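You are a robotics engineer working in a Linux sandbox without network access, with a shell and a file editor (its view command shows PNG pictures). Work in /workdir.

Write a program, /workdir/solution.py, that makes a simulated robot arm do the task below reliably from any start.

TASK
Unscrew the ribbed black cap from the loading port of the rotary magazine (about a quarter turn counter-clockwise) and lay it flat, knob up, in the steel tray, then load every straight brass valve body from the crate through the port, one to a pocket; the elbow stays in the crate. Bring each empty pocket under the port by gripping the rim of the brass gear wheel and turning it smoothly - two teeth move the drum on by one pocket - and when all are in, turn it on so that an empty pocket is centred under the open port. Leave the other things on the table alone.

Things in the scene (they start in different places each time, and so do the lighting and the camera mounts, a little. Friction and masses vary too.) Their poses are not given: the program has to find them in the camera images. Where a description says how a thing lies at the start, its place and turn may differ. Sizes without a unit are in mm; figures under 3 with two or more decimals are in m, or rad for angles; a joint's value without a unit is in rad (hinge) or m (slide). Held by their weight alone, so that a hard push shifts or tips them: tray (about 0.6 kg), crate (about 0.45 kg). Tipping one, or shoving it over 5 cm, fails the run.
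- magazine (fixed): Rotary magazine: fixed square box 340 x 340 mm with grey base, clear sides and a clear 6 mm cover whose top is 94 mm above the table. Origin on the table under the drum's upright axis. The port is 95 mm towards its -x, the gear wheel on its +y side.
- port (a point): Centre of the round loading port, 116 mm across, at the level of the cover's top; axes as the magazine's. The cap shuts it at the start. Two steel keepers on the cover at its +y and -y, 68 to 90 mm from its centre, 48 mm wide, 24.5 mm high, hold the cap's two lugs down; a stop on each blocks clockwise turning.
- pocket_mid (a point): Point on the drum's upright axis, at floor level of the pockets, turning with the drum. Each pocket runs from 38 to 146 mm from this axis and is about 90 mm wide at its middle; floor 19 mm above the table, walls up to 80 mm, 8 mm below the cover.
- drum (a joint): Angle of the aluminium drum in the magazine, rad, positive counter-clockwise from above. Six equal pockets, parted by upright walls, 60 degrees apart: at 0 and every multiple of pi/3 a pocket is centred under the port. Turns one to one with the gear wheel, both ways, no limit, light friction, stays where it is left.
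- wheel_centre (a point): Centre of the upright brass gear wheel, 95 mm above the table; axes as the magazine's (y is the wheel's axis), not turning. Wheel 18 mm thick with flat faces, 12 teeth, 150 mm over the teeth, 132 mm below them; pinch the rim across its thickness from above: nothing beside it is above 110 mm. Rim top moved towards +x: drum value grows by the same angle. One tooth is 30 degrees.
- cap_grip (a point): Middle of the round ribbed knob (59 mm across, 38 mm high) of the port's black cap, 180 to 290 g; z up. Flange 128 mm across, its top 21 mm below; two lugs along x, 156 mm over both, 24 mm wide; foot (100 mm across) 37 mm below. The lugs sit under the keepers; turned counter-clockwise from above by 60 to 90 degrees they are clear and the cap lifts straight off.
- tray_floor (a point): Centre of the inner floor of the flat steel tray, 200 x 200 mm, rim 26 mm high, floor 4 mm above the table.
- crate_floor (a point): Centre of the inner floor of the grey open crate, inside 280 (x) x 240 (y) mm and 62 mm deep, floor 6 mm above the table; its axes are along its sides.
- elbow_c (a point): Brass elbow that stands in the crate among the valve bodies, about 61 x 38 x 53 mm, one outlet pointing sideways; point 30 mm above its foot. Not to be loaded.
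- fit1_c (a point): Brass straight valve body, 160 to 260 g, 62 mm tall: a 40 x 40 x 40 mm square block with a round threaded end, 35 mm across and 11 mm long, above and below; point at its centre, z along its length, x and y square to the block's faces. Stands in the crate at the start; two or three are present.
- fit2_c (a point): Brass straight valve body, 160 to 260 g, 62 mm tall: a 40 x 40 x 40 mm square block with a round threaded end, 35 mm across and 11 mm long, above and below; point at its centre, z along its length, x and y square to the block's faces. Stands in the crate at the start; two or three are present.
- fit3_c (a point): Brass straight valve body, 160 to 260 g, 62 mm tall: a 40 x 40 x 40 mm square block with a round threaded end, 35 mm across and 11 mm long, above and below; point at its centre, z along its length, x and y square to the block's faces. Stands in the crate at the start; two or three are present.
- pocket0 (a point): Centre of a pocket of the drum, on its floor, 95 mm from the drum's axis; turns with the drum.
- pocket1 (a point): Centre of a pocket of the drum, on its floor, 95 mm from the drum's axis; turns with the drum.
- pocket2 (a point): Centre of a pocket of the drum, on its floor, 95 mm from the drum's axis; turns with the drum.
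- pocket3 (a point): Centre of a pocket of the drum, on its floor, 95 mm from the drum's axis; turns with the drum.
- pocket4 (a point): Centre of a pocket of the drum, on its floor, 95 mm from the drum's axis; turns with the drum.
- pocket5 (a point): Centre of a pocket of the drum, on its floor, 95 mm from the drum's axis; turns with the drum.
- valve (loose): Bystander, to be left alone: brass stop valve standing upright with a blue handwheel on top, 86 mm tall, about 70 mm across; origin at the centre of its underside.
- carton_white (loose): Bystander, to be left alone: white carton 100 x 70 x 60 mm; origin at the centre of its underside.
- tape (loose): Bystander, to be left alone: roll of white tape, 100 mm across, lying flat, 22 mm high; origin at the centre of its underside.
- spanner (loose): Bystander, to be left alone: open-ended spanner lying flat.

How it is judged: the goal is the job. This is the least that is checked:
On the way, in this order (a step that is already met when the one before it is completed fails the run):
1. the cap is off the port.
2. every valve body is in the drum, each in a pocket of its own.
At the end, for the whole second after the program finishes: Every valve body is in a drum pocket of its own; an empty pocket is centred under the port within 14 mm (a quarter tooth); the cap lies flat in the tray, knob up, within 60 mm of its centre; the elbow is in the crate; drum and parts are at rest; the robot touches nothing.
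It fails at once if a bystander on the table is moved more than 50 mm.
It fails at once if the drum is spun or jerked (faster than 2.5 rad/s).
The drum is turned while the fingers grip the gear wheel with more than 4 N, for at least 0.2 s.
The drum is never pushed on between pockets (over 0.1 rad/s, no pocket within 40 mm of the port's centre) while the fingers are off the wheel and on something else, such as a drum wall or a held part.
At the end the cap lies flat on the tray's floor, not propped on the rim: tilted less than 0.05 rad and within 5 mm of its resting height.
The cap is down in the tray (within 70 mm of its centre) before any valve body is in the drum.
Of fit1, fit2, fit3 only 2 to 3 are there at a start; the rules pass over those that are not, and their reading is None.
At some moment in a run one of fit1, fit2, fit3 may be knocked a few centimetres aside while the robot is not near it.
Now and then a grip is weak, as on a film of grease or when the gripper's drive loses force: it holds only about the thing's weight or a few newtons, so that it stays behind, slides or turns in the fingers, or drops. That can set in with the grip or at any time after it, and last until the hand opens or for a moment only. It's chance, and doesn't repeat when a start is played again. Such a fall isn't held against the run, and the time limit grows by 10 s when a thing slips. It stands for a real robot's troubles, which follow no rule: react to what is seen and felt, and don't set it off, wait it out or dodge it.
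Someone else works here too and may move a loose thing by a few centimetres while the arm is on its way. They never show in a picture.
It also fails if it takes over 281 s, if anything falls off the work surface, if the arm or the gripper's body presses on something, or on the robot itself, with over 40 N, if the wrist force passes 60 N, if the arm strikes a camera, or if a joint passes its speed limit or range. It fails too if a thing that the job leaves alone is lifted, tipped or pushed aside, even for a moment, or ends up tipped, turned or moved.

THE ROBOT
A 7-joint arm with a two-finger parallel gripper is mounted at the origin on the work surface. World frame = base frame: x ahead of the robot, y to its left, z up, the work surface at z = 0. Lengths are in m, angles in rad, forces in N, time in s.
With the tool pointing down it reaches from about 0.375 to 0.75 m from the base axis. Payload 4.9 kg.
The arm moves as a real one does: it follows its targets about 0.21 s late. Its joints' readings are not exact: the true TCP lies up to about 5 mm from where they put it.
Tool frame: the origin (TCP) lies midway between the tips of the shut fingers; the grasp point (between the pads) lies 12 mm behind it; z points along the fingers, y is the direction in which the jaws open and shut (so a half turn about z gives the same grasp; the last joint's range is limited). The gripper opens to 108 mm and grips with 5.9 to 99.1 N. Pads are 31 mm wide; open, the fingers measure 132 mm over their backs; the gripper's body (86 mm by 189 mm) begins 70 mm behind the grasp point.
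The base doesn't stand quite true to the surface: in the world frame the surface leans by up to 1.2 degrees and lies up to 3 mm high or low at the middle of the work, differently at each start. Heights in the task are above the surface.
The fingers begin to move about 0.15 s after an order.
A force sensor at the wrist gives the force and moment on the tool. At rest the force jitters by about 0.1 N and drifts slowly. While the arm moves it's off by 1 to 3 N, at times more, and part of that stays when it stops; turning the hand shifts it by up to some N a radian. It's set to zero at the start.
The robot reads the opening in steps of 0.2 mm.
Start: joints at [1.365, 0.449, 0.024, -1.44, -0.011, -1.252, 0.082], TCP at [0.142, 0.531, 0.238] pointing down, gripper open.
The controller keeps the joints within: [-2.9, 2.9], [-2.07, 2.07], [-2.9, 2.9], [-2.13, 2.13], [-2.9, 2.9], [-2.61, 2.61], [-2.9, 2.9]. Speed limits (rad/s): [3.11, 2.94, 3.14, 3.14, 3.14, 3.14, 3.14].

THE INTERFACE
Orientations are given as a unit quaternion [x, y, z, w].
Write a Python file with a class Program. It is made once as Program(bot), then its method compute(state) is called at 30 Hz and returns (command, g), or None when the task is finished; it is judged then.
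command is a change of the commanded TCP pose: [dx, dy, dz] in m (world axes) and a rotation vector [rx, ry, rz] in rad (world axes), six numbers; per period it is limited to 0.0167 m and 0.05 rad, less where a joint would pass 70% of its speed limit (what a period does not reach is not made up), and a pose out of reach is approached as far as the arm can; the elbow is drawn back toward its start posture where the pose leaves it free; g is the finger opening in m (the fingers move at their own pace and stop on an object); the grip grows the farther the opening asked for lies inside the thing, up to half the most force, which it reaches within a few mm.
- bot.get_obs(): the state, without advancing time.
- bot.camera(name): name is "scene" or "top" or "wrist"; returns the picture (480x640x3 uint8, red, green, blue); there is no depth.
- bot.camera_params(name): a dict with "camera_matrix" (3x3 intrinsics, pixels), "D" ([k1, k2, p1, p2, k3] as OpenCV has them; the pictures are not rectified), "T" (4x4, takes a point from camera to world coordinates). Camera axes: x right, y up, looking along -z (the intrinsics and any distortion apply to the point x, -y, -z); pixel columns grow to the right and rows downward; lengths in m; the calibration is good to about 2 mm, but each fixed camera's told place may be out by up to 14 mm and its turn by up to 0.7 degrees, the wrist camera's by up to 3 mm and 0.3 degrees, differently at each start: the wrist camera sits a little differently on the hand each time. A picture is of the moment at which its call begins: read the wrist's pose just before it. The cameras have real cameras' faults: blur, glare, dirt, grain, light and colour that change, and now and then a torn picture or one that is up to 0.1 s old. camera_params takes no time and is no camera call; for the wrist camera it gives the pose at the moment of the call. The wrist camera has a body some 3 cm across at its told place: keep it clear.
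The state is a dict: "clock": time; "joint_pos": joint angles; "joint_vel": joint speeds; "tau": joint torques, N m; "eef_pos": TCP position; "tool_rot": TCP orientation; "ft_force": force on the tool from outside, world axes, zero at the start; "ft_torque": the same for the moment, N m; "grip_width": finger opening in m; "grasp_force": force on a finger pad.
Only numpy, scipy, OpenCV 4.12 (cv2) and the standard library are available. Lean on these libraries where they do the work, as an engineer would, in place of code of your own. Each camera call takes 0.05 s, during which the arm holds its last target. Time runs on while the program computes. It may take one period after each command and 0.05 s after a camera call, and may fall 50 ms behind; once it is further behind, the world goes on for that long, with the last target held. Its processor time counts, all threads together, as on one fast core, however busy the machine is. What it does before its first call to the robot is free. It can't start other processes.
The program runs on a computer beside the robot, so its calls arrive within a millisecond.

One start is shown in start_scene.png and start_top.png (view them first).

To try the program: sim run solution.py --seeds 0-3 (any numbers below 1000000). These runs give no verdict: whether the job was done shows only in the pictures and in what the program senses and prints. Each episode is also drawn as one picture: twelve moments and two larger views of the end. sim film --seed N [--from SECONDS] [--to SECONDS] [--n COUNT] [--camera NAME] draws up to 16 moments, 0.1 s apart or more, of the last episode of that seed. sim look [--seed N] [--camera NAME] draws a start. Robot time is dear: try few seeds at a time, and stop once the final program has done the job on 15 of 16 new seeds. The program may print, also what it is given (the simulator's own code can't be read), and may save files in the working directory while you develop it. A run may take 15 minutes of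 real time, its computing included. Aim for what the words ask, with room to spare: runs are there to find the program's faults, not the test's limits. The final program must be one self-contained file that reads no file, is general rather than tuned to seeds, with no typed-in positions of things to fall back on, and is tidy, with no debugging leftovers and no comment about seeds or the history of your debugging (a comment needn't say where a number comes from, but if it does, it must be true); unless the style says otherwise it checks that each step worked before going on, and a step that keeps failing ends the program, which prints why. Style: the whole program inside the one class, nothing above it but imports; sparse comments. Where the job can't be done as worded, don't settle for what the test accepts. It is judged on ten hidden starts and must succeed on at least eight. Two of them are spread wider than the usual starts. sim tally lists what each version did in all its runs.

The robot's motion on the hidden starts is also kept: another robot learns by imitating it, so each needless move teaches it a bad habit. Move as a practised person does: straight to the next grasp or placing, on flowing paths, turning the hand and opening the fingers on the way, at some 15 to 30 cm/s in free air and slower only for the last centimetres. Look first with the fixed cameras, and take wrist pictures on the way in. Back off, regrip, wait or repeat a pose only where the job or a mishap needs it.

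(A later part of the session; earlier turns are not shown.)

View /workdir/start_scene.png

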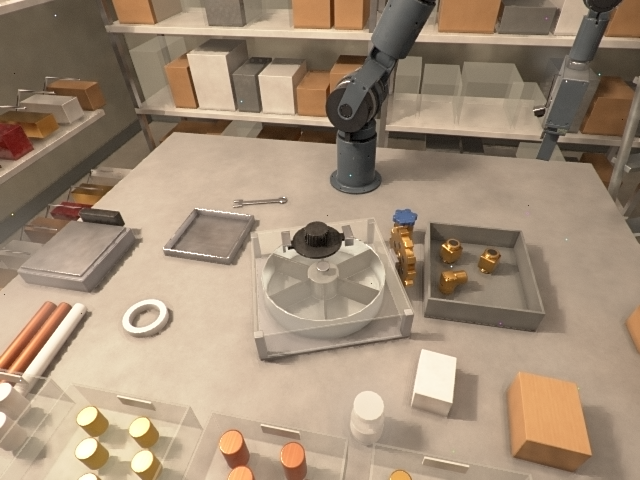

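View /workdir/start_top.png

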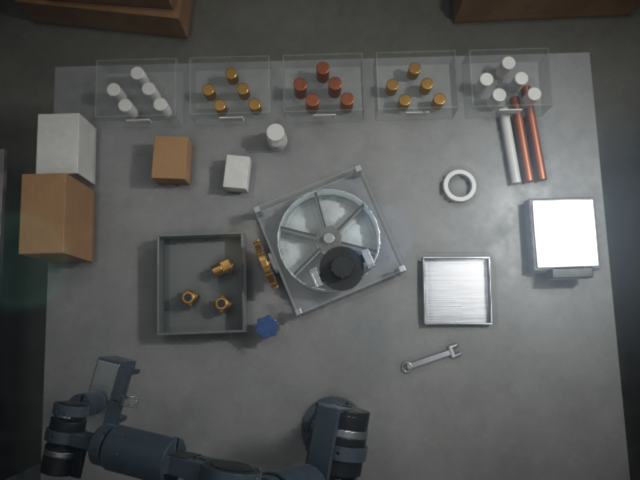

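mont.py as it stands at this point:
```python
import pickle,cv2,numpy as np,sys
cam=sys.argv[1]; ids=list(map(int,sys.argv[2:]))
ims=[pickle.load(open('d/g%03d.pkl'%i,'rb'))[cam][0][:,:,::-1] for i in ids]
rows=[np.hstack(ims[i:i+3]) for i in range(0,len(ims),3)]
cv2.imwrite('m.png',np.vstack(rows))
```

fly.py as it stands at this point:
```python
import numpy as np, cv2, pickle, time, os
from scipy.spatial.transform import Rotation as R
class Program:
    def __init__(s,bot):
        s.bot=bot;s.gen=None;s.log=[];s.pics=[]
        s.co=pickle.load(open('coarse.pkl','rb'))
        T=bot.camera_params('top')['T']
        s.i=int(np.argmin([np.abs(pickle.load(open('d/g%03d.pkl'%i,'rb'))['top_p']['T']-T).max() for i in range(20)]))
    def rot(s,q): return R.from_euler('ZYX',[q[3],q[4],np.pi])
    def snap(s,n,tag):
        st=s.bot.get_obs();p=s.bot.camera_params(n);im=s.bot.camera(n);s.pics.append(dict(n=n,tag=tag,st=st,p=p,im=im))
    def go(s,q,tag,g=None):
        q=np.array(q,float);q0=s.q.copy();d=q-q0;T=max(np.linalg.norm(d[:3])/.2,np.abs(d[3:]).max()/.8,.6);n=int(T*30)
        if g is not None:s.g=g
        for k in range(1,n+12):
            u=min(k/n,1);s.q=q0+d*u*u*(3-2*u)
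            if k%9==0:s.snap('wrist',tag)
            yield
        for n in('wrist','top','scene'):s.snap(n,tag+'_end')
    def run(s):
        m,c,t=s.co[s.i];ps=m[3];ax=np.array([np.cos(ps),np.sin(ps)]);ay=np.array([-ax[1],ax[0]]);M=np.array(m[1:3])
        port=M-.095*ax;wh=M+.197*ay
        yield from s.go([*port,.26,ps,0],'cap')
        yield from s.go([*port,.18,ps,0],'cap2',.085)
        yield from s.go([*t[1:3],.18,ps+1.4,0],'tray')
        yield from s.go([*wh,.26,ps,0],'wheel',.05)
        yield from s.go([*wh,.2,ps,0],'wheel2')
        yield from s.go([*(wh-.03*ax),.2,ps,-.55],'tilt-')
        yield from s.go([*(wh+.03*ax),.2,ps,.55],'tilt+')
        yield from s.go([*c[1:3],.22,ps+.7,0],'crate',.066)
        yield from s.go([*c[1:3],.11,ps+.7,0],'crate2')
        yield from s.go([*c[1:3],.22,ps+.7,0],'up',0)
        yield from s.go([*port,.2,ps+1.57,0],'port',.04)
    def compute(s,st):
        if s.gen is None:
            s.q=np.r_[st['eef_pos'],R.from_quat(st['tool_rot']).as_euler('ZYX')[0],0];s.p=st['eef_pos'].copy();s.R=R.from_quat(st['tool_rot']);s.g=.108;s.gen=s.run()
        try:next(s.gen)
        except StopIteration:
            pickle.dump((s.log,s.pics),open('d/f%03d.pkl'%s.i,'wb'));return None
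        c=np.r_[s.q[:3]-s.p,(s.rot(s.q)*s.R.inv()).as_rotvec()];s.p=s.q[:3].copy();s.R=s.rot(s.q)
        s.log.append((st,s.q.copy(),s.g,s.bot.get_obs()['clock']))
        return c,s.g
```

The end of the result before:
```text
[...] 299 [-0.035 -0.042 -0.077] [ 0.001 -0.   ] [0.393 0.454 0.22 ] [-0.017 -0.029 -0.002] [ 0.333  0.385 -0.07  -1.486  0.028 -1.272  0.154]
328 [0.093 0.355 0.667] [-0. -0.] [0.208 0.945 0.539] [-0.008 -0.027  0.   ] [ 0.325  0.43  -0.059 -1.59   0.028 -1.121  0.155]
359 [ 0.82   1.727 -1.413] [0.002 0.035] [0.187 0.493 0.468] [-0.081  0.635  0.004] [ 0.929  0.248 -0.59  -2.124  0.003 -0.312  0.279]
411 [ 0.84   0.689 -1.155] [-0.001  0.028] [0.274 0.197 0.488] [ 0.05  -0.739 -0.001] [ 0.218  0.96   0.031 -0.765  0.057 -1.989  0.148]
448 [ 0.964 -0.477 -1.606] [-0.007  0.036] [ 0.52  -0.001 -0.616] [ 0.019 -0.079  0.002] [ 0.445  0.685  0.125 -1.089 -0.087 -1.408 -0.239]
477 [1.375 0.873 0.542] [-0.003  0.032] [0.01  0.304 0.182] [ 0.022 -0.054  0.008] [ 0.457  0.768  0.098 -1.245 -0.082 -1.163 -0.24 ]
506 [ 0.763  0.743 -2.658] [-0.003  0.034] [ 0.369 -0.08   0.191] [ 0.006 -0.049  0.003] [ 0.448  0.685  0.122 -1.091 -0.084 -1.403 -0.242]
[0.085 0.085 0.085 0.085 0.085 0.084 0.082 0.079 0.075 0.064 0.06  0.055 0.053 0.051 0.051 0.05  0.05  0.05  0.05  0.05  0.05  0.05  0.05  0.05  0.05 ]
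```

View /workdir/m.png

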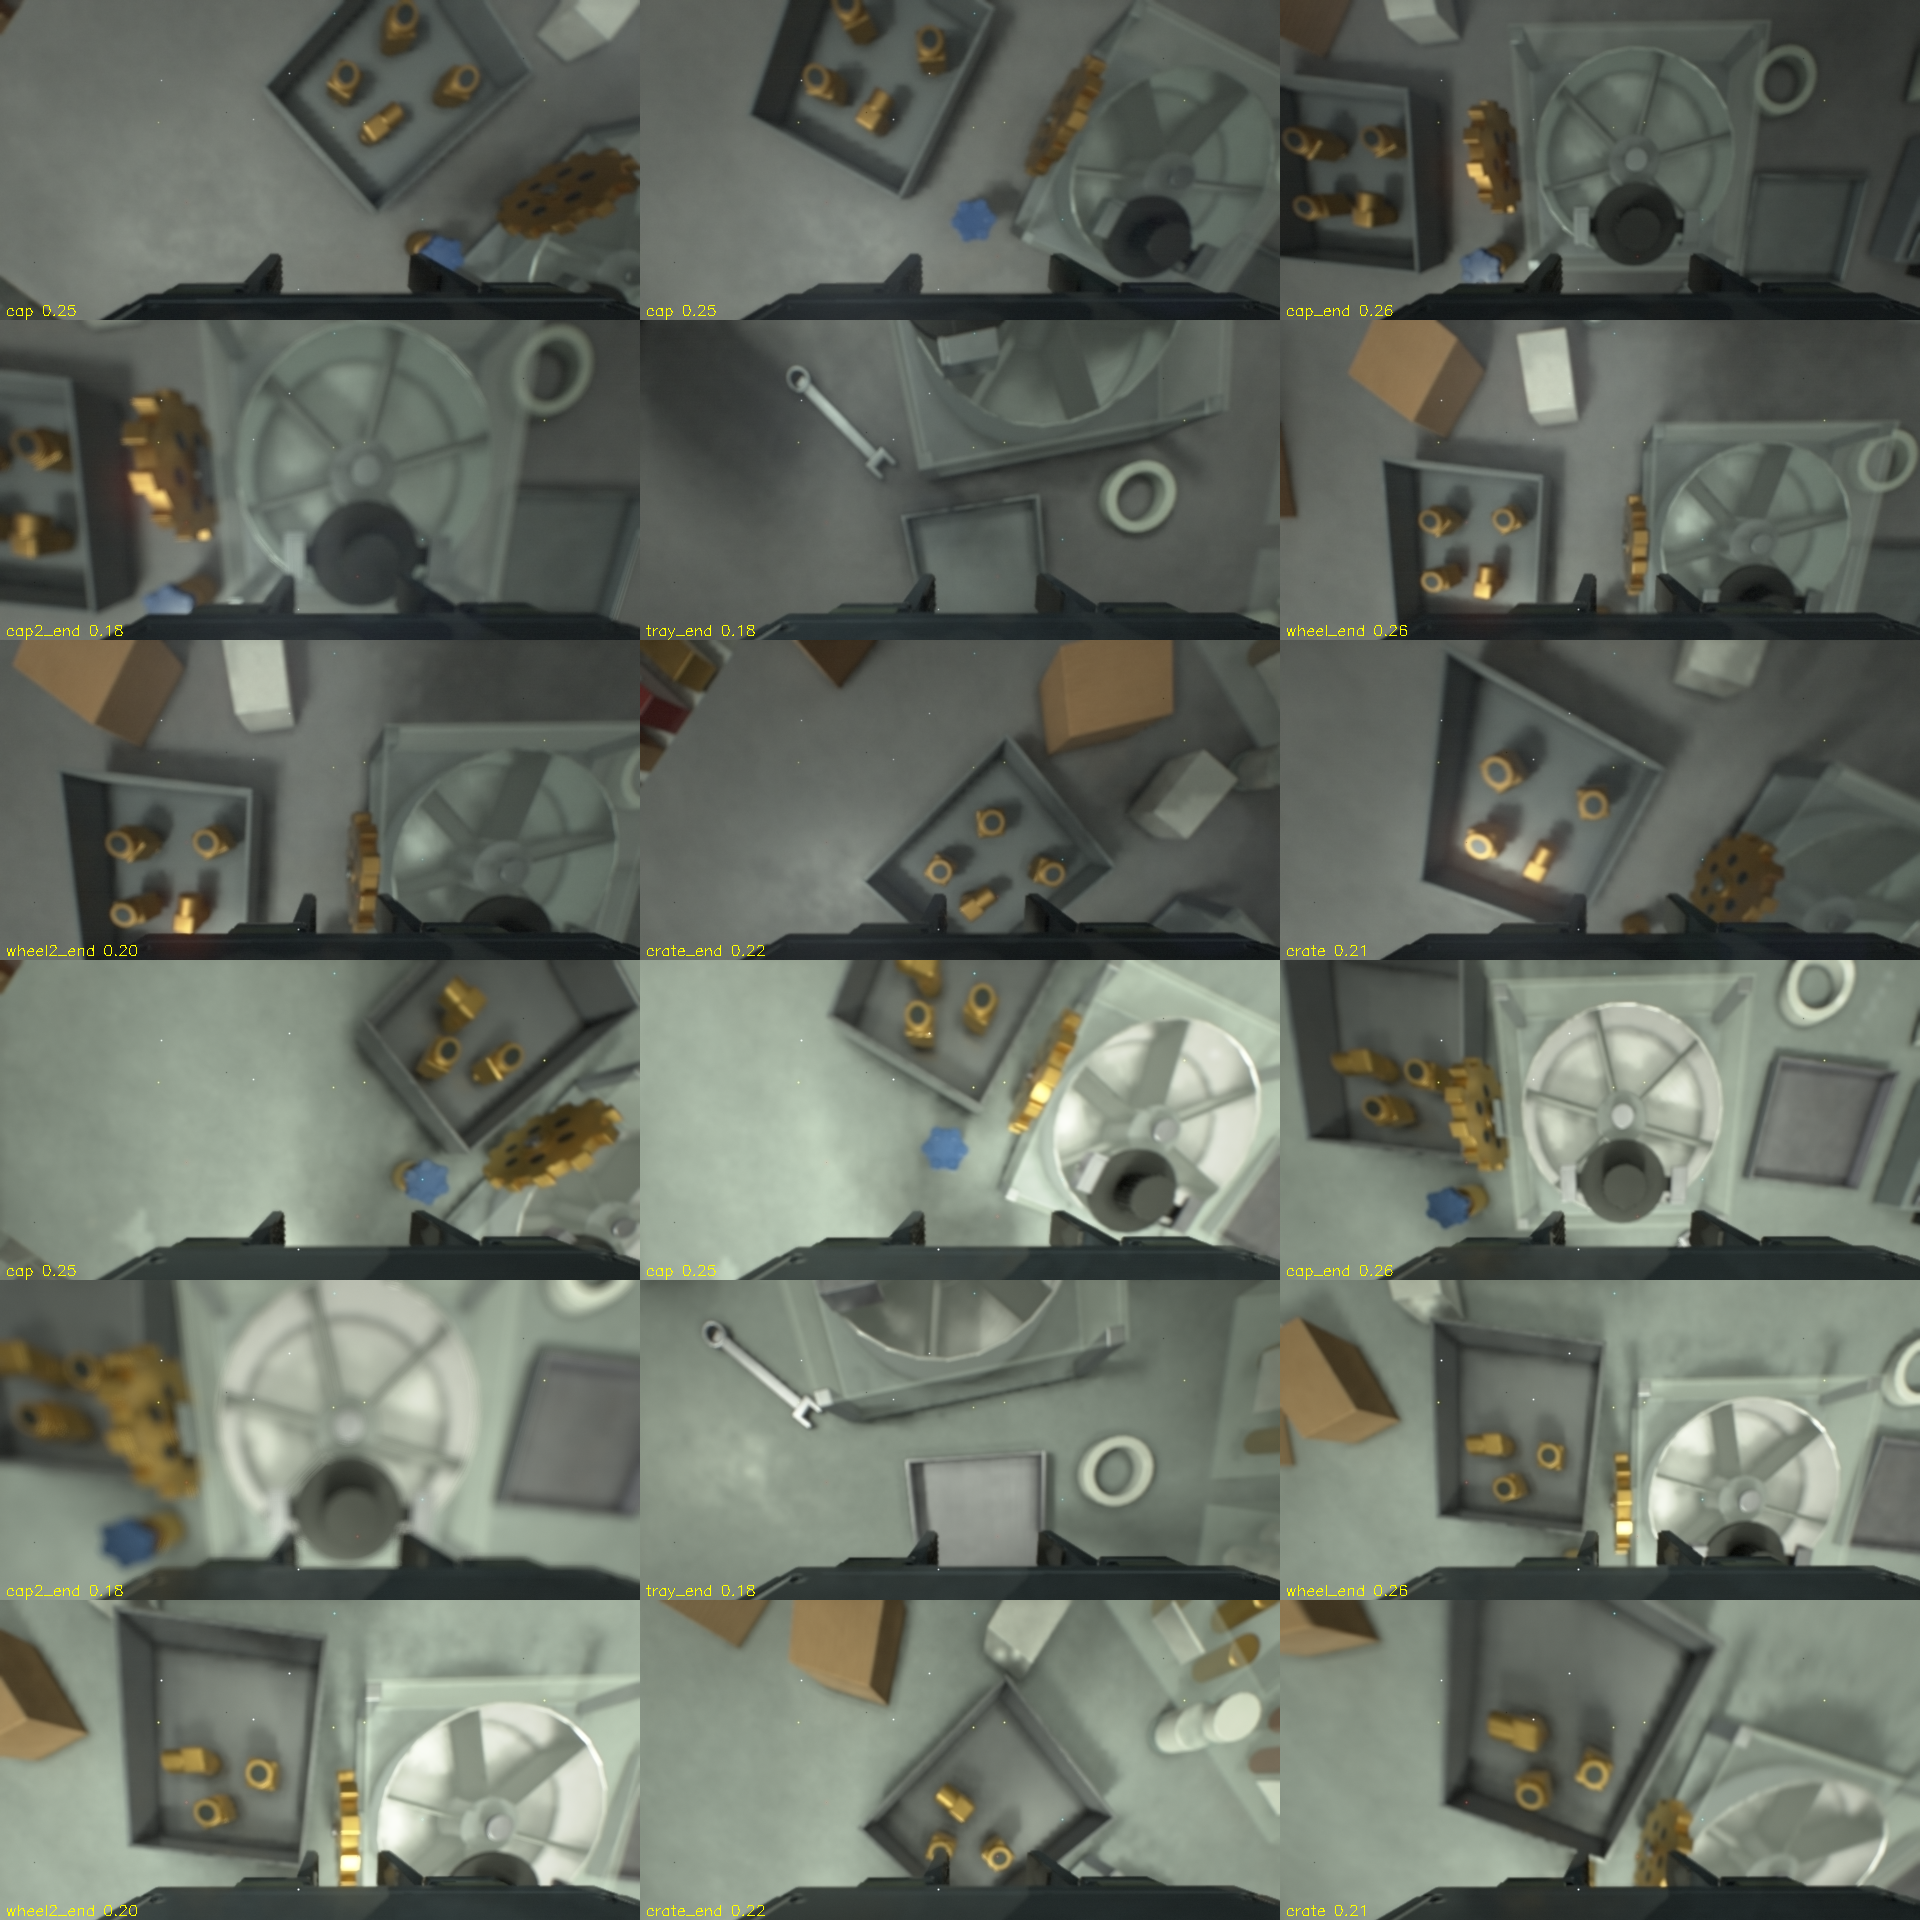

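```bash
cd /workdir; cat > kin.py <<'E'
import pickle,numpy as np
from scipy.spatial.transform import Rotation as R
from scipy.optimize import least_squares
np.set_printoptions(precision=4,suppress=True,linewidth=200)
S=[l[0] for i in(2,5) for l in pickle.load(open('d/s%03d.pkl'%i,'rb'))[0]][::4]
J=np.array([s['joint_pos'] for s in S]);P=np.array([s['eef_pos'] for s in S]);Q=R.from_quat([s['tool_rot'] for s in S])
import itertools
best=[]
for sg in itertools.product((1,-1),repeat=6):
    sg=(1,)+sg;r=R.identity(len(J));Rs=[]
    for k in range(7):
        r=r*R.from_rotvec(np.outer(J[:,k]*sg[k],[0,0,1] if k%2==0 else [0,1,0]));Rs.append(r)
    o=r.inv()*Q;best.append(((o*o.mean().inv()).magnitude().max(),sg,o.mean().as_rotvec(),Rs))
best.sort(key=lambda b:b[0]);print([b[:3] for b in best[:2]])
Rs=best[0][3];M=[r.as_matrix() for r in Rs]
A=np.concatenate([np.tile(np.eye(3)[:,2:],(len(J),1,1))]+[M[k][:,:,[0,2]] for k in(1,3,5)]+[M[k][:,:,[0,1]] for k in (0,2,4)],2).reshape(len(J)*3,-1)
x=np.linalg.lstsq(A,P.ravel(),rcond=1e-4)[0];print(x,np.abs(A@x-P.ravel()).max())
E
python3 kin.py
```

```text
[(np.float64(1.1940285045649837e-15), (1, 1, 1, -1, 1, -1, 1), array([ 0.    , -0.    ,  3.1416])), (np.float64(0.29928155333594314), (1, 1, 1, -1, -1, -1, 1), array([-0.0124, -0.0508, -3.1337]))]
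[ 0.293  -0.      0.4601  0.      0.3649  0.      0.354  -0.      0.0833  0.     -0.0726  0.     -0.0504] 8.881784197001252e-16
```

```bash
cd /workdir; cat > an2.py <<'E'
import pickle,numpy as np,cv2
ims=[]
for i in (2,5):
    log,pics=pickle.load(open('d/s%03d.pkl'%i,'rb'))
    w=[p for p in pics if p['n']=='wrist']
    a=[p for p in w if p['tag']=='cap_end'][0]['im'][20:290,180:480,::-1]
    b=[p for p in w if p['tag']=='wheel2_end'][0]['im'][100:300,40:400,::-1]
    ims.append(np.hstack([cv2.resize(a,(900,810),interpolation=2),cv2.resize(b[:,:260],(1053,810),interpolation=2)]))
cv2.imwrite('m.png',np.vstack(ims))
log,pics=pickle.load(open('d/s002.pkl','rb'))
np.set_printoptions(precision=2,suppress=True,linewidth=200)
from scipy.optimize import least_squares
from scipy.signal import lfilter
t=np.array([l[0]['clock'] for l in log]);P=np.array([l[0]['eef_pos'] for l in log]);Q=np.array([l[1] for l in log]);tc=np.array([l[3] for l in log])
tt=np.arange(0,t[-1],.001);u=Q[np.maximum(np.searchsorted(tc,tt,'right')-1,0),1]
def f(x):
    y=u-u[0]
    for T in x[1:]:
        a=np.exp(-.001/T);y=lfilter([1-a],[1,-a],y)
    return (np.interp(t-x[0],tt,y)+u[0]-P[:,1])*1e3
r=least_squares(f,[.05,.05,.1],bounds=(1e-3,1));print(r.x*1e3,r.fun.std())
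E
python3 an2.py
```

View /workdir/m.png

```text
[73.36 49.22 95.58] 0.5179107222399298
```

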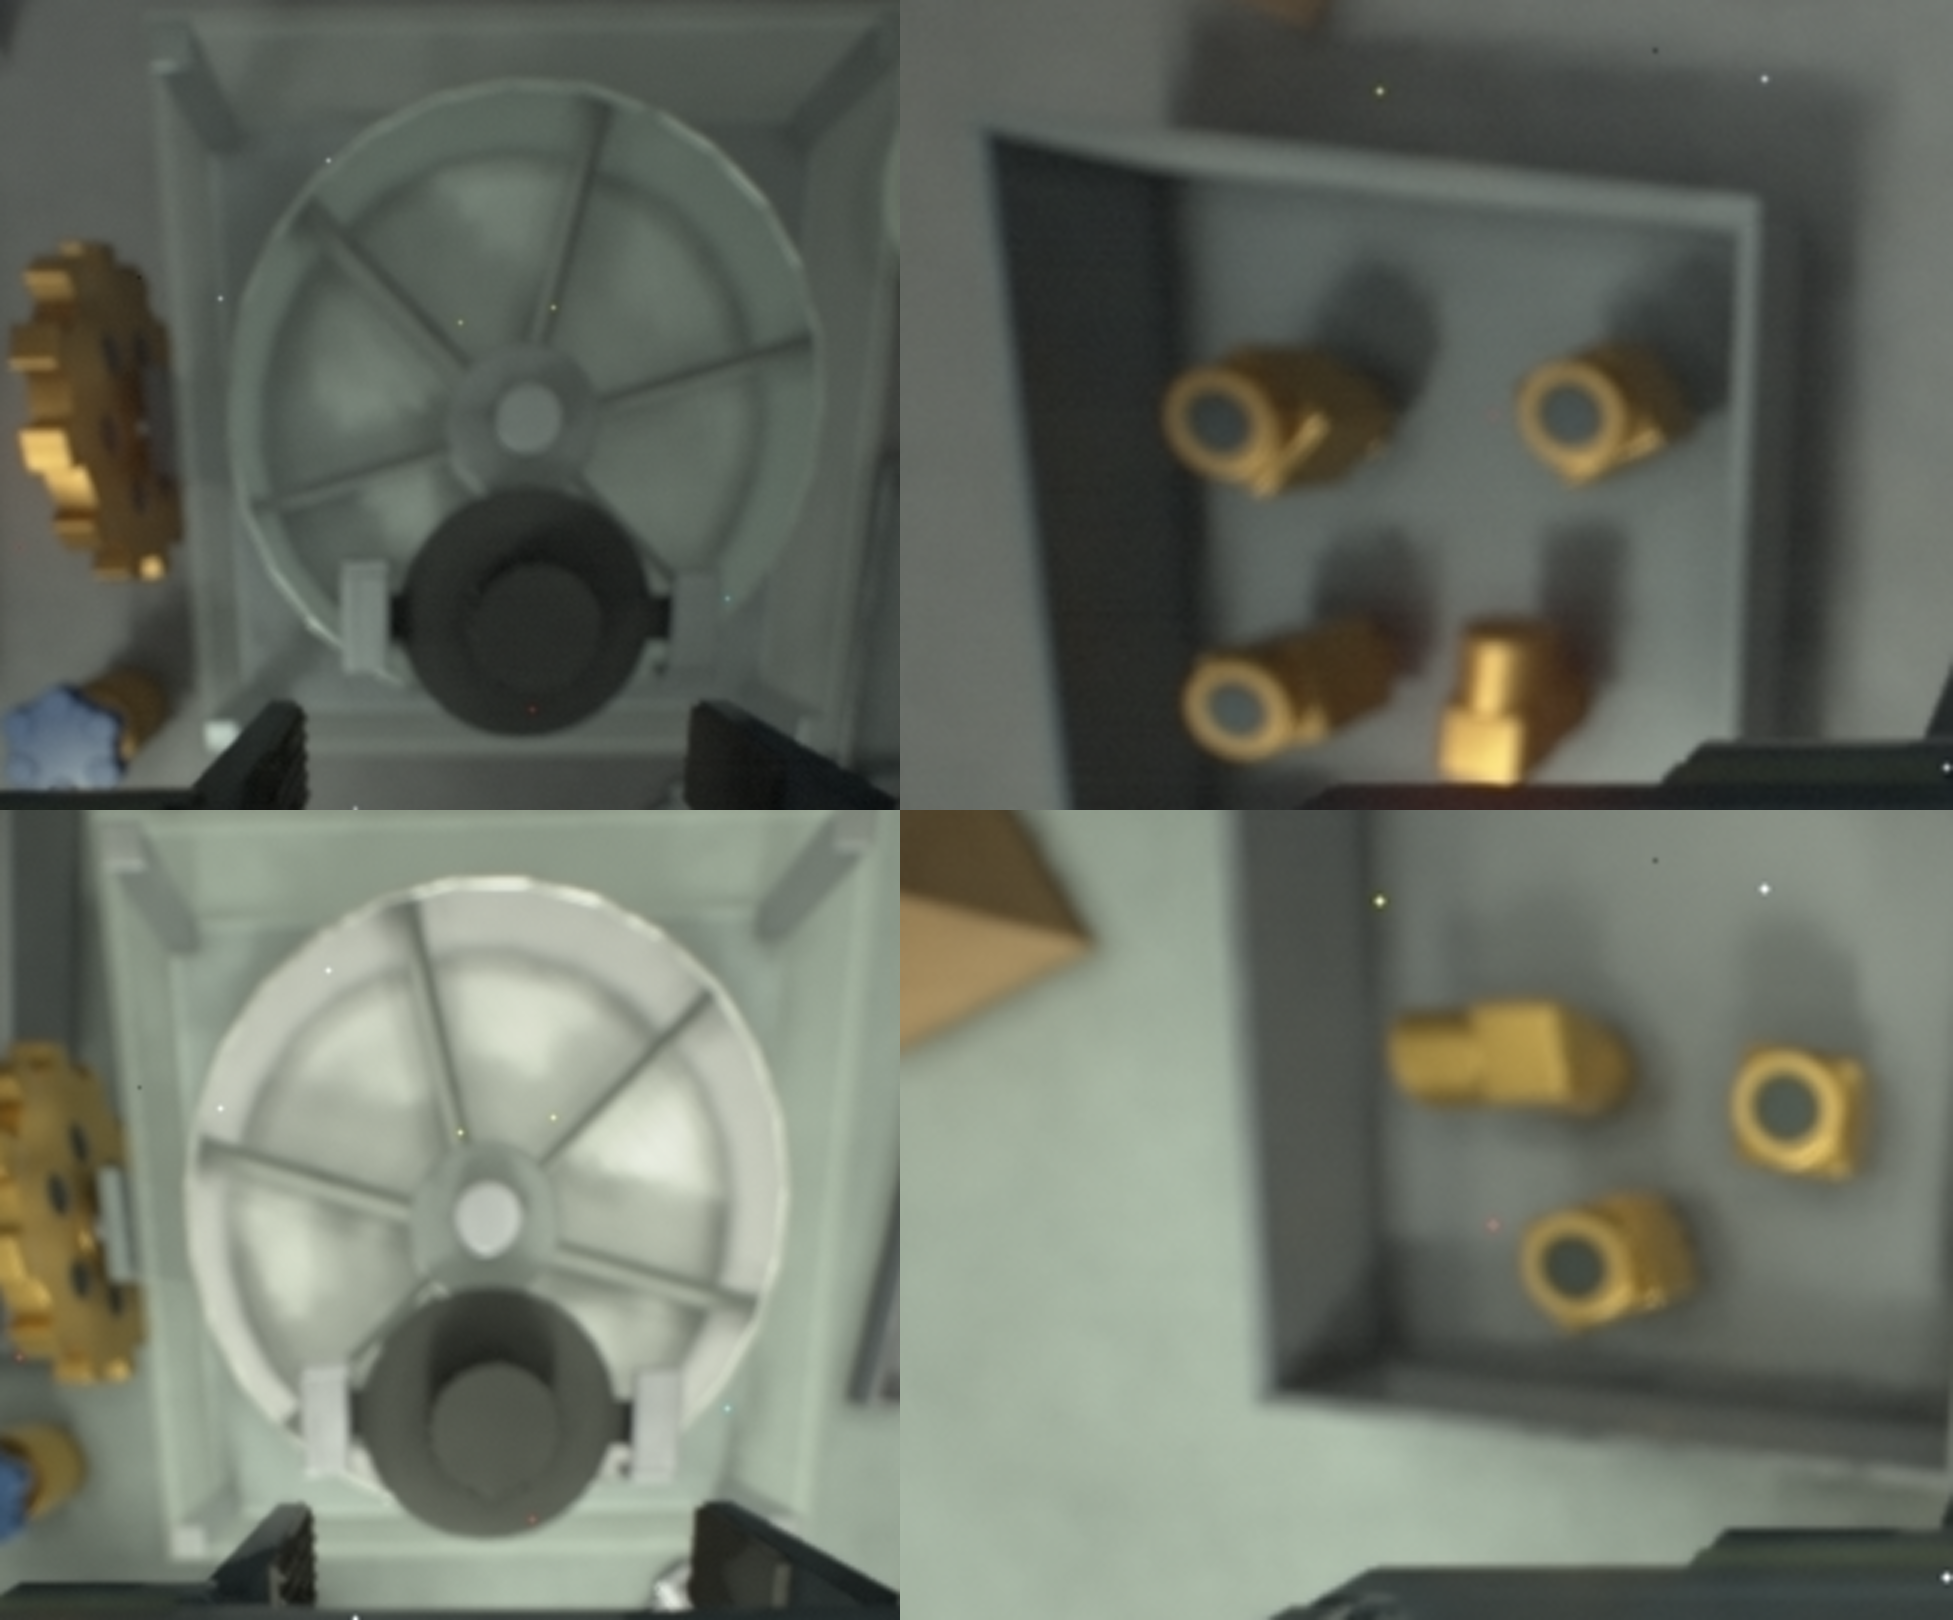

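```bash
cd /workdir; mkdir -p src; cat > src/0_head.py <<'E'
import itertools
from types import SimpleNamespace

import cv2
import numpy as np
from scipy import fft
from scipy.spatial.transform import Rotation


class Program:
    """Uncaps the rotary magazine and loads the valve bodies. Poses are [x, y, z, yaw, pitch, roll]."""

E
cat > src/2_see.py <<'E'
    # ---- geometry ----

    @staticmethod
    def turn(pose):
        (a, b, c), (d, e, f) = np.cos(pose[3:6]), np.sin(pose[3:6])
        return np.array([[a * b, a * e * f - d * c, a * e * c + d * f],
                         [d * b, d * e * f + a * c, d * e * c - a * f],
                         [-e, b * f, b * c]])

    def to_world(self, pose, points):
        return np.asarray(points) @ self.turn(pose).T + pose[:3]

    def to_local(self, pose, points):
        return (np.asarray(points) - pose[:3]) @ self.turn(pose)

    @staticmethod
    def wrap(angle, period):
        return (angle + period / 2) % period - period / 2

    # An edge model has a row per sample: point, tangent, shade (1 lighter inside, -1 darker, 0 either).
    @staticmethod
    def ring(radius, z, shade, count, x=0.0):
        a = np.linspace(0, 2 * np.pi, count, endpoint=False)
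        c, s, o = np.cos(a), np.sin(a), np.zeros(count)
        return np.c_[x + radius * c, radius * s, o + z, -s, c, o, o + shade]

    @staticmethod
    def rectangle(hx, hy, z, shade, count, x=0.0, y=0.0):
        corners = np.array([[hx, hy], [-hx, hy], [-hx, -hy], [hx, -hy]]) + [x, y]
        return np.array([[*(a + t * (b - a)), z, *((b - a) / np.linalg.norm(b - a)), 0, shade]
                         for a, b in zip(corners, np.roll(corners, -1, 0))
                         for t in (np.arange(count) + 1) / (count + 1)])

    @staticmethod
    def block(hx, hy, z0, z1, bevel):
        return np.array([[sx * (hx - a), sy * (hy - bevel + a), z] for sx in (-1, 1) for sy in (-1, 1)
                         for a in (0, bevel) for z in (z0, z1)])

    def cylinder(self, radius, z0, z1):
        return np.vstack([self.ring(radius, z, 0, 16)[:, :3] for z in (z0, z1)])

    def build_models(self):
        ring, rectangle = self.ring, self.rectangle
        housing = [ring(0.150, 0.080, 1, 72), ring(0.016, 0.097, 1, 12), rectangle(0.170, 0.170, 0.094, 0, 14)]
        keepers = [rectangle(0.024, 0.011, 0.1185, 1, 3, -0.095, y) for y in (-0.079, 0.079)]
        self.open_edges = np.vstack(housing + keepers)
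        lidded = np.linalg.norm(self.open_edges[:, :2] - self.PORT[:2], axis=1) < 0.066
        self.shut_edges = np.vstack([self.open_edges[~lidded], ring(0.064, self.CAP_SEAT - 0.021, -1, 40, -0.095)])
        self.cap_edges = np.vstack([ring(0.064, -0.021, -1, 48), ring(0.0285, 0.019, 0, 16)])
        self.tray_edges = rectangle(0.102, 0.102, 0.026, 0, 20)
        self.crate_edges = np.vstack([rectangle(0.140 + d, 0.120 + d, 0.068, 0, 16) for d in (0, 0.005)])
        body = [self.block(0.020, 0.020, -0.020, 0.020, 0.003), self.cylinder(0.0175, -0.031, 0.031)]
        outlet = self.cylinder(0.0145, 0, 0.042)[:, ::-1] + [0, 0, 0.007]
        # Shapes of the brass parts: convex solids, dark bores, height of the centre, period in yaw.
        self.shapes = {
            "standing": (body, [self.cylinder(0.011, 0.031, 0.031)], 0.031, np.pi / 2),
            "lying": ([solid[:, ::-1] for solid in body], [], 0.020, np.pi),
            "elbow": ([self.block(0.016, 0.016, -0.009, 0.023, 0.003), self.cylinder(0.019, -0.030, -0.009), outlet],
                      [], 0.030, 2 * np.pi)}

    # ---- pictures ----

    def look(self, name):
        state, params = self.bot.get_obs(), self.bot.camera_params(name)
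        return self.develop(name, state, params, self.bot.camera(name))

    def develop(self, name, state, params, picture):
        rgb = cv2.medianBlur(picture, 3) if name == "wrist" else picture
        rgb = cv2.GaussianBlur(rgb.astype(np.float32), (0, 0), 0.7)
        white = np.median(rgb[100:280:8, ::8].reshape(-1, 3), axis=0) + 1
        red, green, blue = cv2.split(cv2.multiply(rgb, (*(1 / white), 0)))
        grey = (red + green + blue) / 3
        view = SimpleNamespace(name=name, time=state["clock"], K=params["camera_matrix"], D=params["D"],
                               T=self.mount_fix.get(name, np.eye(4)) @ params["T"],
                               grey=cv2.log(grey + 0.15), brass=(red - blue) / (grey + 0.15),
                               valid=np.ones(grey.shape, np.float32), speed=0.0)
        if name == "wrist":
            view.speed = self.speed
            hand = self.hand_pose(state)
            for solid in self.hand_solids(state["grip_width"]):
                self.hide(view, self.to_world(hand, solid))
        return view

    def hide(self, view, points):
        outline = cv2.convexHull(np.int32(np.clip(self.project(view, points), -4000, 4000)))
        cv2.fillConvexPoly(view.valid, outline, 0)
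        cv2.polylines(view.valid, [outline], True, 0, 7)

    @staticmethod
    def project(view, points):
        local = (points - view.T[:3, 3]) @ view.T[:3, :3]
        depth = np.maximum(-local[..., 2], 0.01)
        x, y = local[..., 0] / depth, -local[..., 1] / depth
        if view.D.any():
            k1, k2, p1, p2, k3 = view.D
            r = x * x + y * y
            gain = 1 + r * (k1 + r * (k2 + r * k3))
            x, y = (x * gain + 2 * p1 * x * y + p2 * (r + 2 * x * x),
                    y * gain + 2 * p2 * x * y + p1 * (r + 2 * y * y))
        return np.stack([view.K[0, 0] * x + view.K[0, 2], view.K[1, 1] * y + view.K[1, 2]], -1)

    @staticmethod
    def sample(image, pixels, border=cv2.BORDER_REPLICATE):
        return cv2.remap(image, pixels.astype(np.float32), None, cv2.INTER_LINEAR, borderMode=border)

    def seen(self, view, pixels):
        return self.sample(view.valid, pixels, cv2.BORDER_CONSTANT) > 0.99

    def ground(self, view, centre, half, z, step):
        """Points of a level grid and the pixels they fall on."""
        x, y = np.meshgrid(*(c + np.arange(-h, h, step) for c, h in zip(centre, np.broadcast_to(half, 2))))
        points = np.dstack([x, y, np.full(x.shape, z)])
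        return points, self.project(view, points)

    def search(self, view, edges, centre, half, z, yaws, allowed=None, step=0.004):
        """Best level pose of an edge model, by correlating edge directions in the rectified picture."""
        reach = np.linalg.norm(edges[:, :2], axis=1).max() + step
        height = np.median(edges[:, 2])
        points, pixels = self.ground(view, centre[:2], np.add(half, reach), z + height, step)
        grey = cv2.GaussianBlur(self.sample(view.grey, pixels), (0, 0), 0.6)
        slope = cv2.Sobel(grey, -1, 1, 0) + 1j * cv2.Sobel(grey, -1, 0, 1)
        seen = self.seen(view, pixels)
        slope *= seen / np.sqrt(np.abs(slope) ** 2 + 9 * np.median(np.abs(slope[seen])) ** 2 + 0.01) if seen.any() else 0
        size = [fft.next_fast_len(n) for n in grey.shape]
        blur = np.exp(-15 * (fft.fftfreq(size[0])[:, None] ** 2 + fft.fftfreq(size[1]) ** 2)).astype(np.float32)
        groups = [(edges[rows], power, fft.fft2(slope ** power, size) * blur)
                  for rows, power in ((edges[:, 6] < 0, 1), (edges[:, 6] >= 0, 2)) if rows.any()]
        inside = np.all(np.abs(points[..., :2] - centre[:2]) <= half, axis=2)
        if allowed is not None:
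            inside &= allowed(points[..., :2])
        best = -1, None
        for yaw in yaws:
            spectrum = 0
            for rows, power, field in groups:
                at = (rows[:, 0] + 1j * rows[:, 1]) * np.exp(1j * yaw) / step
                outward = (rows[:, 4] - 1j * rows[:, 3]) * np.exp(1j * yaw)
                kernel = np.zeros(size, np.complex64)
                np.add.at(kernel, (np.int32(np.round(at.imag)), np.int32(np.round(at.real))), outward ** power)
                spectrum = spectrum + field * fft.fft2(kernel).conj()
            score = fft.ifft2(spectrum).real[:grey.shape[0], :grey.shape[1]] * inside / len(edges)
            peak = np.unravel_index(score.argmax(), score.shape)
            if score[peak] > best[0]:
                best = score[peak], np.r_[points[peak][:2], z, yaw, 0, 0]
        return best[1], best[0]

    def edge_strength(self, view, edges, pose, offsets):
        """Contrast across each model edge at the given pixel offsets, in 0..1, and the edges' normals."""
        at = self.project(view, self.to_world(pose, edges[:, :3]))
        along = self.project(view, self.to_world(pose, edges[:, :3] + 0.001 * edges[:, 3:6])) - at
        along /= np.linalg.norm(along, axis=1, keepdims=True) + 1e-9
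        normal = along[:, ::-1] * [-1, 1]
        pixels = at[:, None] + normal[:, None] * offsets[:, None]
        rise = sum(self.sample(view.grey, pixels + (k * along + side * normal)[:, None]) * side / 3
                   for k in (-2, 0, 2) for side in (-1, 1))
        rise = np.where(edges[:, 6:] == 0, np.abs(rise), np.maximum(-rise * edges[:, 6:], 0))
        seen = self.seen(view, pixels)
        return rise * seen, seen.all(axis=1), at, normal

    def fit_edges(self, views, edges, guess, spread):
        """Pose that lays an edge model on the pictures, and the share of its edges found there."""
        free = np.flatnonzero(spread)
        spread, pose = np.asarray(spread, float)[free], guess.copy()
        for widths in ((4, 4, 3, 3, 2, 2), (2, 1.5, 1.5, 1.2, 1.2)):
            offsets = np.arange(-2.5 * widths[0], 2.5 * widths[0] + 0.1, 0.5)
            rises, jacobians = [], []
            for view in views:
                rise, _, at, normal = self.edge_strength(view, edges, pose, offsets)
                moved = [self.project(view, self.to_world(pose + 1e-4 * np.eye(6)[k], edges[:, :3])) for k in free]
                jacobians.append(np.einsum("knd,nd->nk", moved - at, normal) / 1e-4)
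                rises.append(rise)
            rise, jacobian, change = np.vstack(rises), np.vstack(jacobians), np.zeros(len(free))
            for width in widths:
                weight = rise ** 2 * np.exp(-0.5 * ((offsets - (jacobian @ change)[:, None]) / width) ** 2)
                mass = weight.sum(axis=1) + 1e-12
                trust = mass / (mass + 5 * width * 0.035 ** 2)
                weighted = jacobian.T * trust * 0.2
                change = np.linalg.solve(weighted @ jacobian + np.diag(spread ** -2),
                                         weighted @ (weight @ offsets / mass) - (pose - guess)[free] / spread ** 2)
            pose[free] += change
        found = np.abs(offsets[rise.argmax(axis=1)] - jacobian @ change) < 2
        return pose, float(np.mean(trust * found))

    def drum_angle(self, view, magazine):
        """Turn of the drum within one pocket, and how clearly the walls stand out."""
        angles = np.radians(np.arange(0, 360, 0.5)) + np.pi / 6
        out, across = np.c_[np.cos(angles), np.sin(angles)], np.c_[-np.sin(angles), np.cos(angles)]
        radii = np.linspace(0.048, 0.138, 12)
        shades, seen = [], True
        for side in (-0.005, 0, 0.005):
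            flat = out[:, None] * radii[:, None] + side * across[:, None]
            pixels = self.project(view, self.to_world(magazine, np.dstack([flat, np.full(flat.shape[:2], 0.080)])))
            shades.append(self.sample(view.grey, pixels))
            seen = seen & self.seen(view, pixels)
        seen &= np.linalg.norm(flat - self.PORT[:2], axis=2) > 0.07
        steps = [np.abs((np.clip(shades[k] - shades[1], -0.15, 0.15) * seen).mean(axis=1)) for k in (0, 2)]
        score = np.sqrt(steps[0] + steps[1]).reshape(6, -1).mean(axis=0) ** 2
        score = np.mean([np.roll(score, k) for k in range(-3, 4)], axis=0)
        return self.wrap(np.radians(0.5 * score.argmax()), self.PITCH), score.max() / (np.median(score) + 0.002)

    def draw(self, view, kind, pose, corner, scale):
        solids, bores = self.shapes[kind][:2]
        canvas = np.zeros((128, 128), np.uint8)
        pixels = np.int32((self.project(view, self.to_world(pose, np.vstack(solids + bores))) - corner) * 16 / scale)
        start = 0
        for k, solid in enumerate(solids + bores):
            outline = cv2.convexHull(pixels[start:start + len(solid)])
            cv2.fillConvexPoly(canvas, outline, 255 * (k < len(solids)), cv2.LINE_8, 4)
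            start += len(solid)
        return cv2.resize(canvas, (32, 32), interpolation=cv2.INTER_AREA).astype(np.float32) / 255

    def fit_brass(self, view, kind, guess, yaws, others, height_spread=0.0001):
        """Pose that lays a brass part's silhouette on the picture, its misfit and the share of it in view."""
        scale = 0.11 / 128 * view.K[0, 0] / max((view.T[:3, 3] - guess[:3]) @ view.T[:3, 2], 0.05)
        corner = self.project(view, guess[:3]) - 64 * scale
        pixels = corner + scale * (4 * np.dstack(np.meshgrid(np.arange(32), np.arange(32))) + 1.5)
        brass, seen = self.sample(view.brass, pixels), self.seen(view, pixels)
        for other in others:
            if np.linalg.norm(other.pose[:2] - guess[:2]) < 0.15:
                seen &= cv2.dilate(self.draw(view, other.kind, other.pose, corner, scale), None) < 0.1
        if seen.sum() < 200:
            return guess, 1.0, 0.0
        low, high = np.percentile(brass[seen], [25, 93])
        target = np.clip((brass - low) / max(high - low, 0.2) * 2 - 0.4, 0, 1)

        def misfit(pose, blur):
            return (cv2.GaussianBlur((self.draw(view, kind, pose, corner, scale) - target) * seen, (0, 0), blur)).ravel()

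        def refine(pose, blurs, count):
            steps = np.diag([0.002, 0.002, 0.0, 0.12, 0, 0])
            steps[2, :3] = 0.008 * (view.T[:3, 3] - pose[:3]) / (view.T[2, 3] - pose[2])
            steps = steps[[0, 1, 3, 2][:count]]
            prior = np.zeros(count)
            prior[3:] = 0.3 * (0.008 / height_spread) ** 2
            for blur in blurs:
                jacobian = np.array([misfit(pose + s, blur) - misfit(pose - s, blur) for s in steps]) / 2
                change = np.linalg.solve(jacobian @ jacobian.T + np.diag(prior + 0.01),
                                         -jacobian @ misfit(pose, blur) - prior * (pose[2] - guess[2]) / 0.008)
                pose = pose + np.clip(change, -4, 4) @ steps
            return pose

        pose = refine(np.r_[guess[:3], yaws[0], 0, 0], (3, 2), 2)
        pose = min((np.r_[pose[:3], yaw, 0, 0] for yaw in yaws), key=lambda p: np.sum(misfit(p, 1) ** 2))
        pose = refine(pose, (1.5, 0.8, 0.8), 4)
        shape = self.draw(view, kind, pose, corner, scale)
        near = cv2.dilate(shape, None, iterations=2).ravel() > 0.1
        area = (shape * seen).sum() + 1
        return pose, float(np.sum(misfit(pose, 0.6)[near] ** 2) / area), float(area / (shape.sum() + 1))

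    def brass_spots(self, view, centre, half, z, known=()):
        """Centres of brass patches of about a part's size that the known parts do not explain."""
        points, pixels = self.ground(view, centre[:2], half, z, 0.003)
        view = SimpleNamespace(**{**vars(view), "valid": view.valid.copy()})
        for part in known:
            self.hide(view, self.to_world(part.pose, np.vstack(self.shapes[part.kind][0])))
        mask = (self.sample(view.brass, pixels) > 0.3) & self.seen(view, pixels)
        cover = cv2.GaussianBlur(mask.astype(np.float32), (0, 0), 4.5)
        peaks = np.argwhere((cover > 0.3) & (cover == cv2.dilate(cover, np.ones((17, 17)))))
        return [points[i, j] for i, j in sorted(peaks, key=lambda p: -cover[p[0], p[1]])]

E
cat > t1.py <<'E'
import pickle,numpy as np,cv2,time,sys
cv2.setNumThreads(1)
np.set_printoptions(precision=3,suppress=True,linewidth=200)
exec(open('src/0_head.py').read()+open('src/2_see.py').read()+'''
    PORT=np.array([-.095,0,.094]);CAP_SEAT=.125;PITCH=np.pi/3;mount_fix={};speed=0
    def hand_pose(s,st):
        return np.r_[st['eef_pos'],(Rotation.from_quat(st['tool_rot'])*Rotation.from_rotvec([np.pi,0,0])).as_euler('ZYX')]
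    def hand_solids(s,w):
        return [s.block(.0155,.006,0,.082,0)+[0,k*(w/2+.006),0] for k in(-1,1)]+[s.block(.043,.095,.082,.17,0)]
''')
P=Program();P.build_models()
def over(im,v,edges,pose,col=(0,255,0),f=2):
    for u in P.project(v,P.to_world(pose,edges[:,:3])):
        if np.abs(u).max()<2000:cv2.circle(im,tuple(np.int32((u+.5)*f)),1,col,-1)
def big(im,f=2):return cv2.resize(np.ascontiguousarray(im[...,::-1]),None,fx=f,fy=f,interpolation=2)
L=lambda i:pickle.load(open('d/g%03d.pkl'%i,'rb'))
if __name__=='__main__':
  co=pickle.load(open('coarse.pkl','rb'));ims=[]
  for i in(2,5):
    log,pics=pickle.load(open('d/s%03d.pkl'%i,'rb'));m=co[i][0];g=np.r_[m[1:3],0,m[3],0,0];first=1
    for p in pics[6:]:
        if p['n']=='wrist' and not p['tag'].startswith(('cap','wheel','tilt')):continue
        if p['n']!='wrist' and not p['tag'].startswith(('cap_','tilt+')):continue
        t=time.time();v=P.develop(p['n'],p['st'],p['p'],p['im']);t1=time.time()
        g2,sc=P.search(v,P.shut_edges,g,.05,0,[m[3]]);t2=time.time()
        q,s=P.fit_edges([v],P.shut_edges,g2,[.02,.02,.01,.05,.01,.01]);t3=time.time()
        a,c=P.drum_angle(v,q);t4=time.time()
        print(p['n'],p['tag'],p['st']['eef_pos'],'%.2f %.2f'%(sc,s),q[:3]*1e3,np.degrees(q[3:]),'drum %.1f %.1f'%(np.degrees(a),c),np.diff([t,t1,t2,t3,t4]))
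        if p['tag'] in('cap_end','wheel_end') and p['n']!='top':
            im=big(p['im']*(.5+.5*v.valid[...,None])).astype(np.uint8);over(im,v,P.shut_edges,q);ims.append(im[:640,300:1100] if p['n']=='wrist' else im[200:840,200:1000])
  cv2.imwrite('m.png',np.vstack([np.hstack(ims[:3]),np.hstack(ims[3:6])]))
E
OMP_NUM_THREADS=1 python3 t1.py
```

View /workdir/m.png

```text
Traceback (most recent call last):
  File "/workdir/t1.py", line 24, in <module>
    t=time.time();v=P.develop(p['n'],p['st'],p['p'],p['im']);t1=time.time()
                    ~~~~~~~~~^^^^^^^^^^^^^^^^^^^^^^^^^^^^^^^
  File "<string>", line 83, in develop
cv2.error: OpenCV(4.12.0) :-1: error: (-5:Bad argument) in function 'multiply'
> Overload resolution failed:
>  - src2 is not a numerical tuple
>  - Expected Ptr<cv::UMat> for argument 'src2'
```

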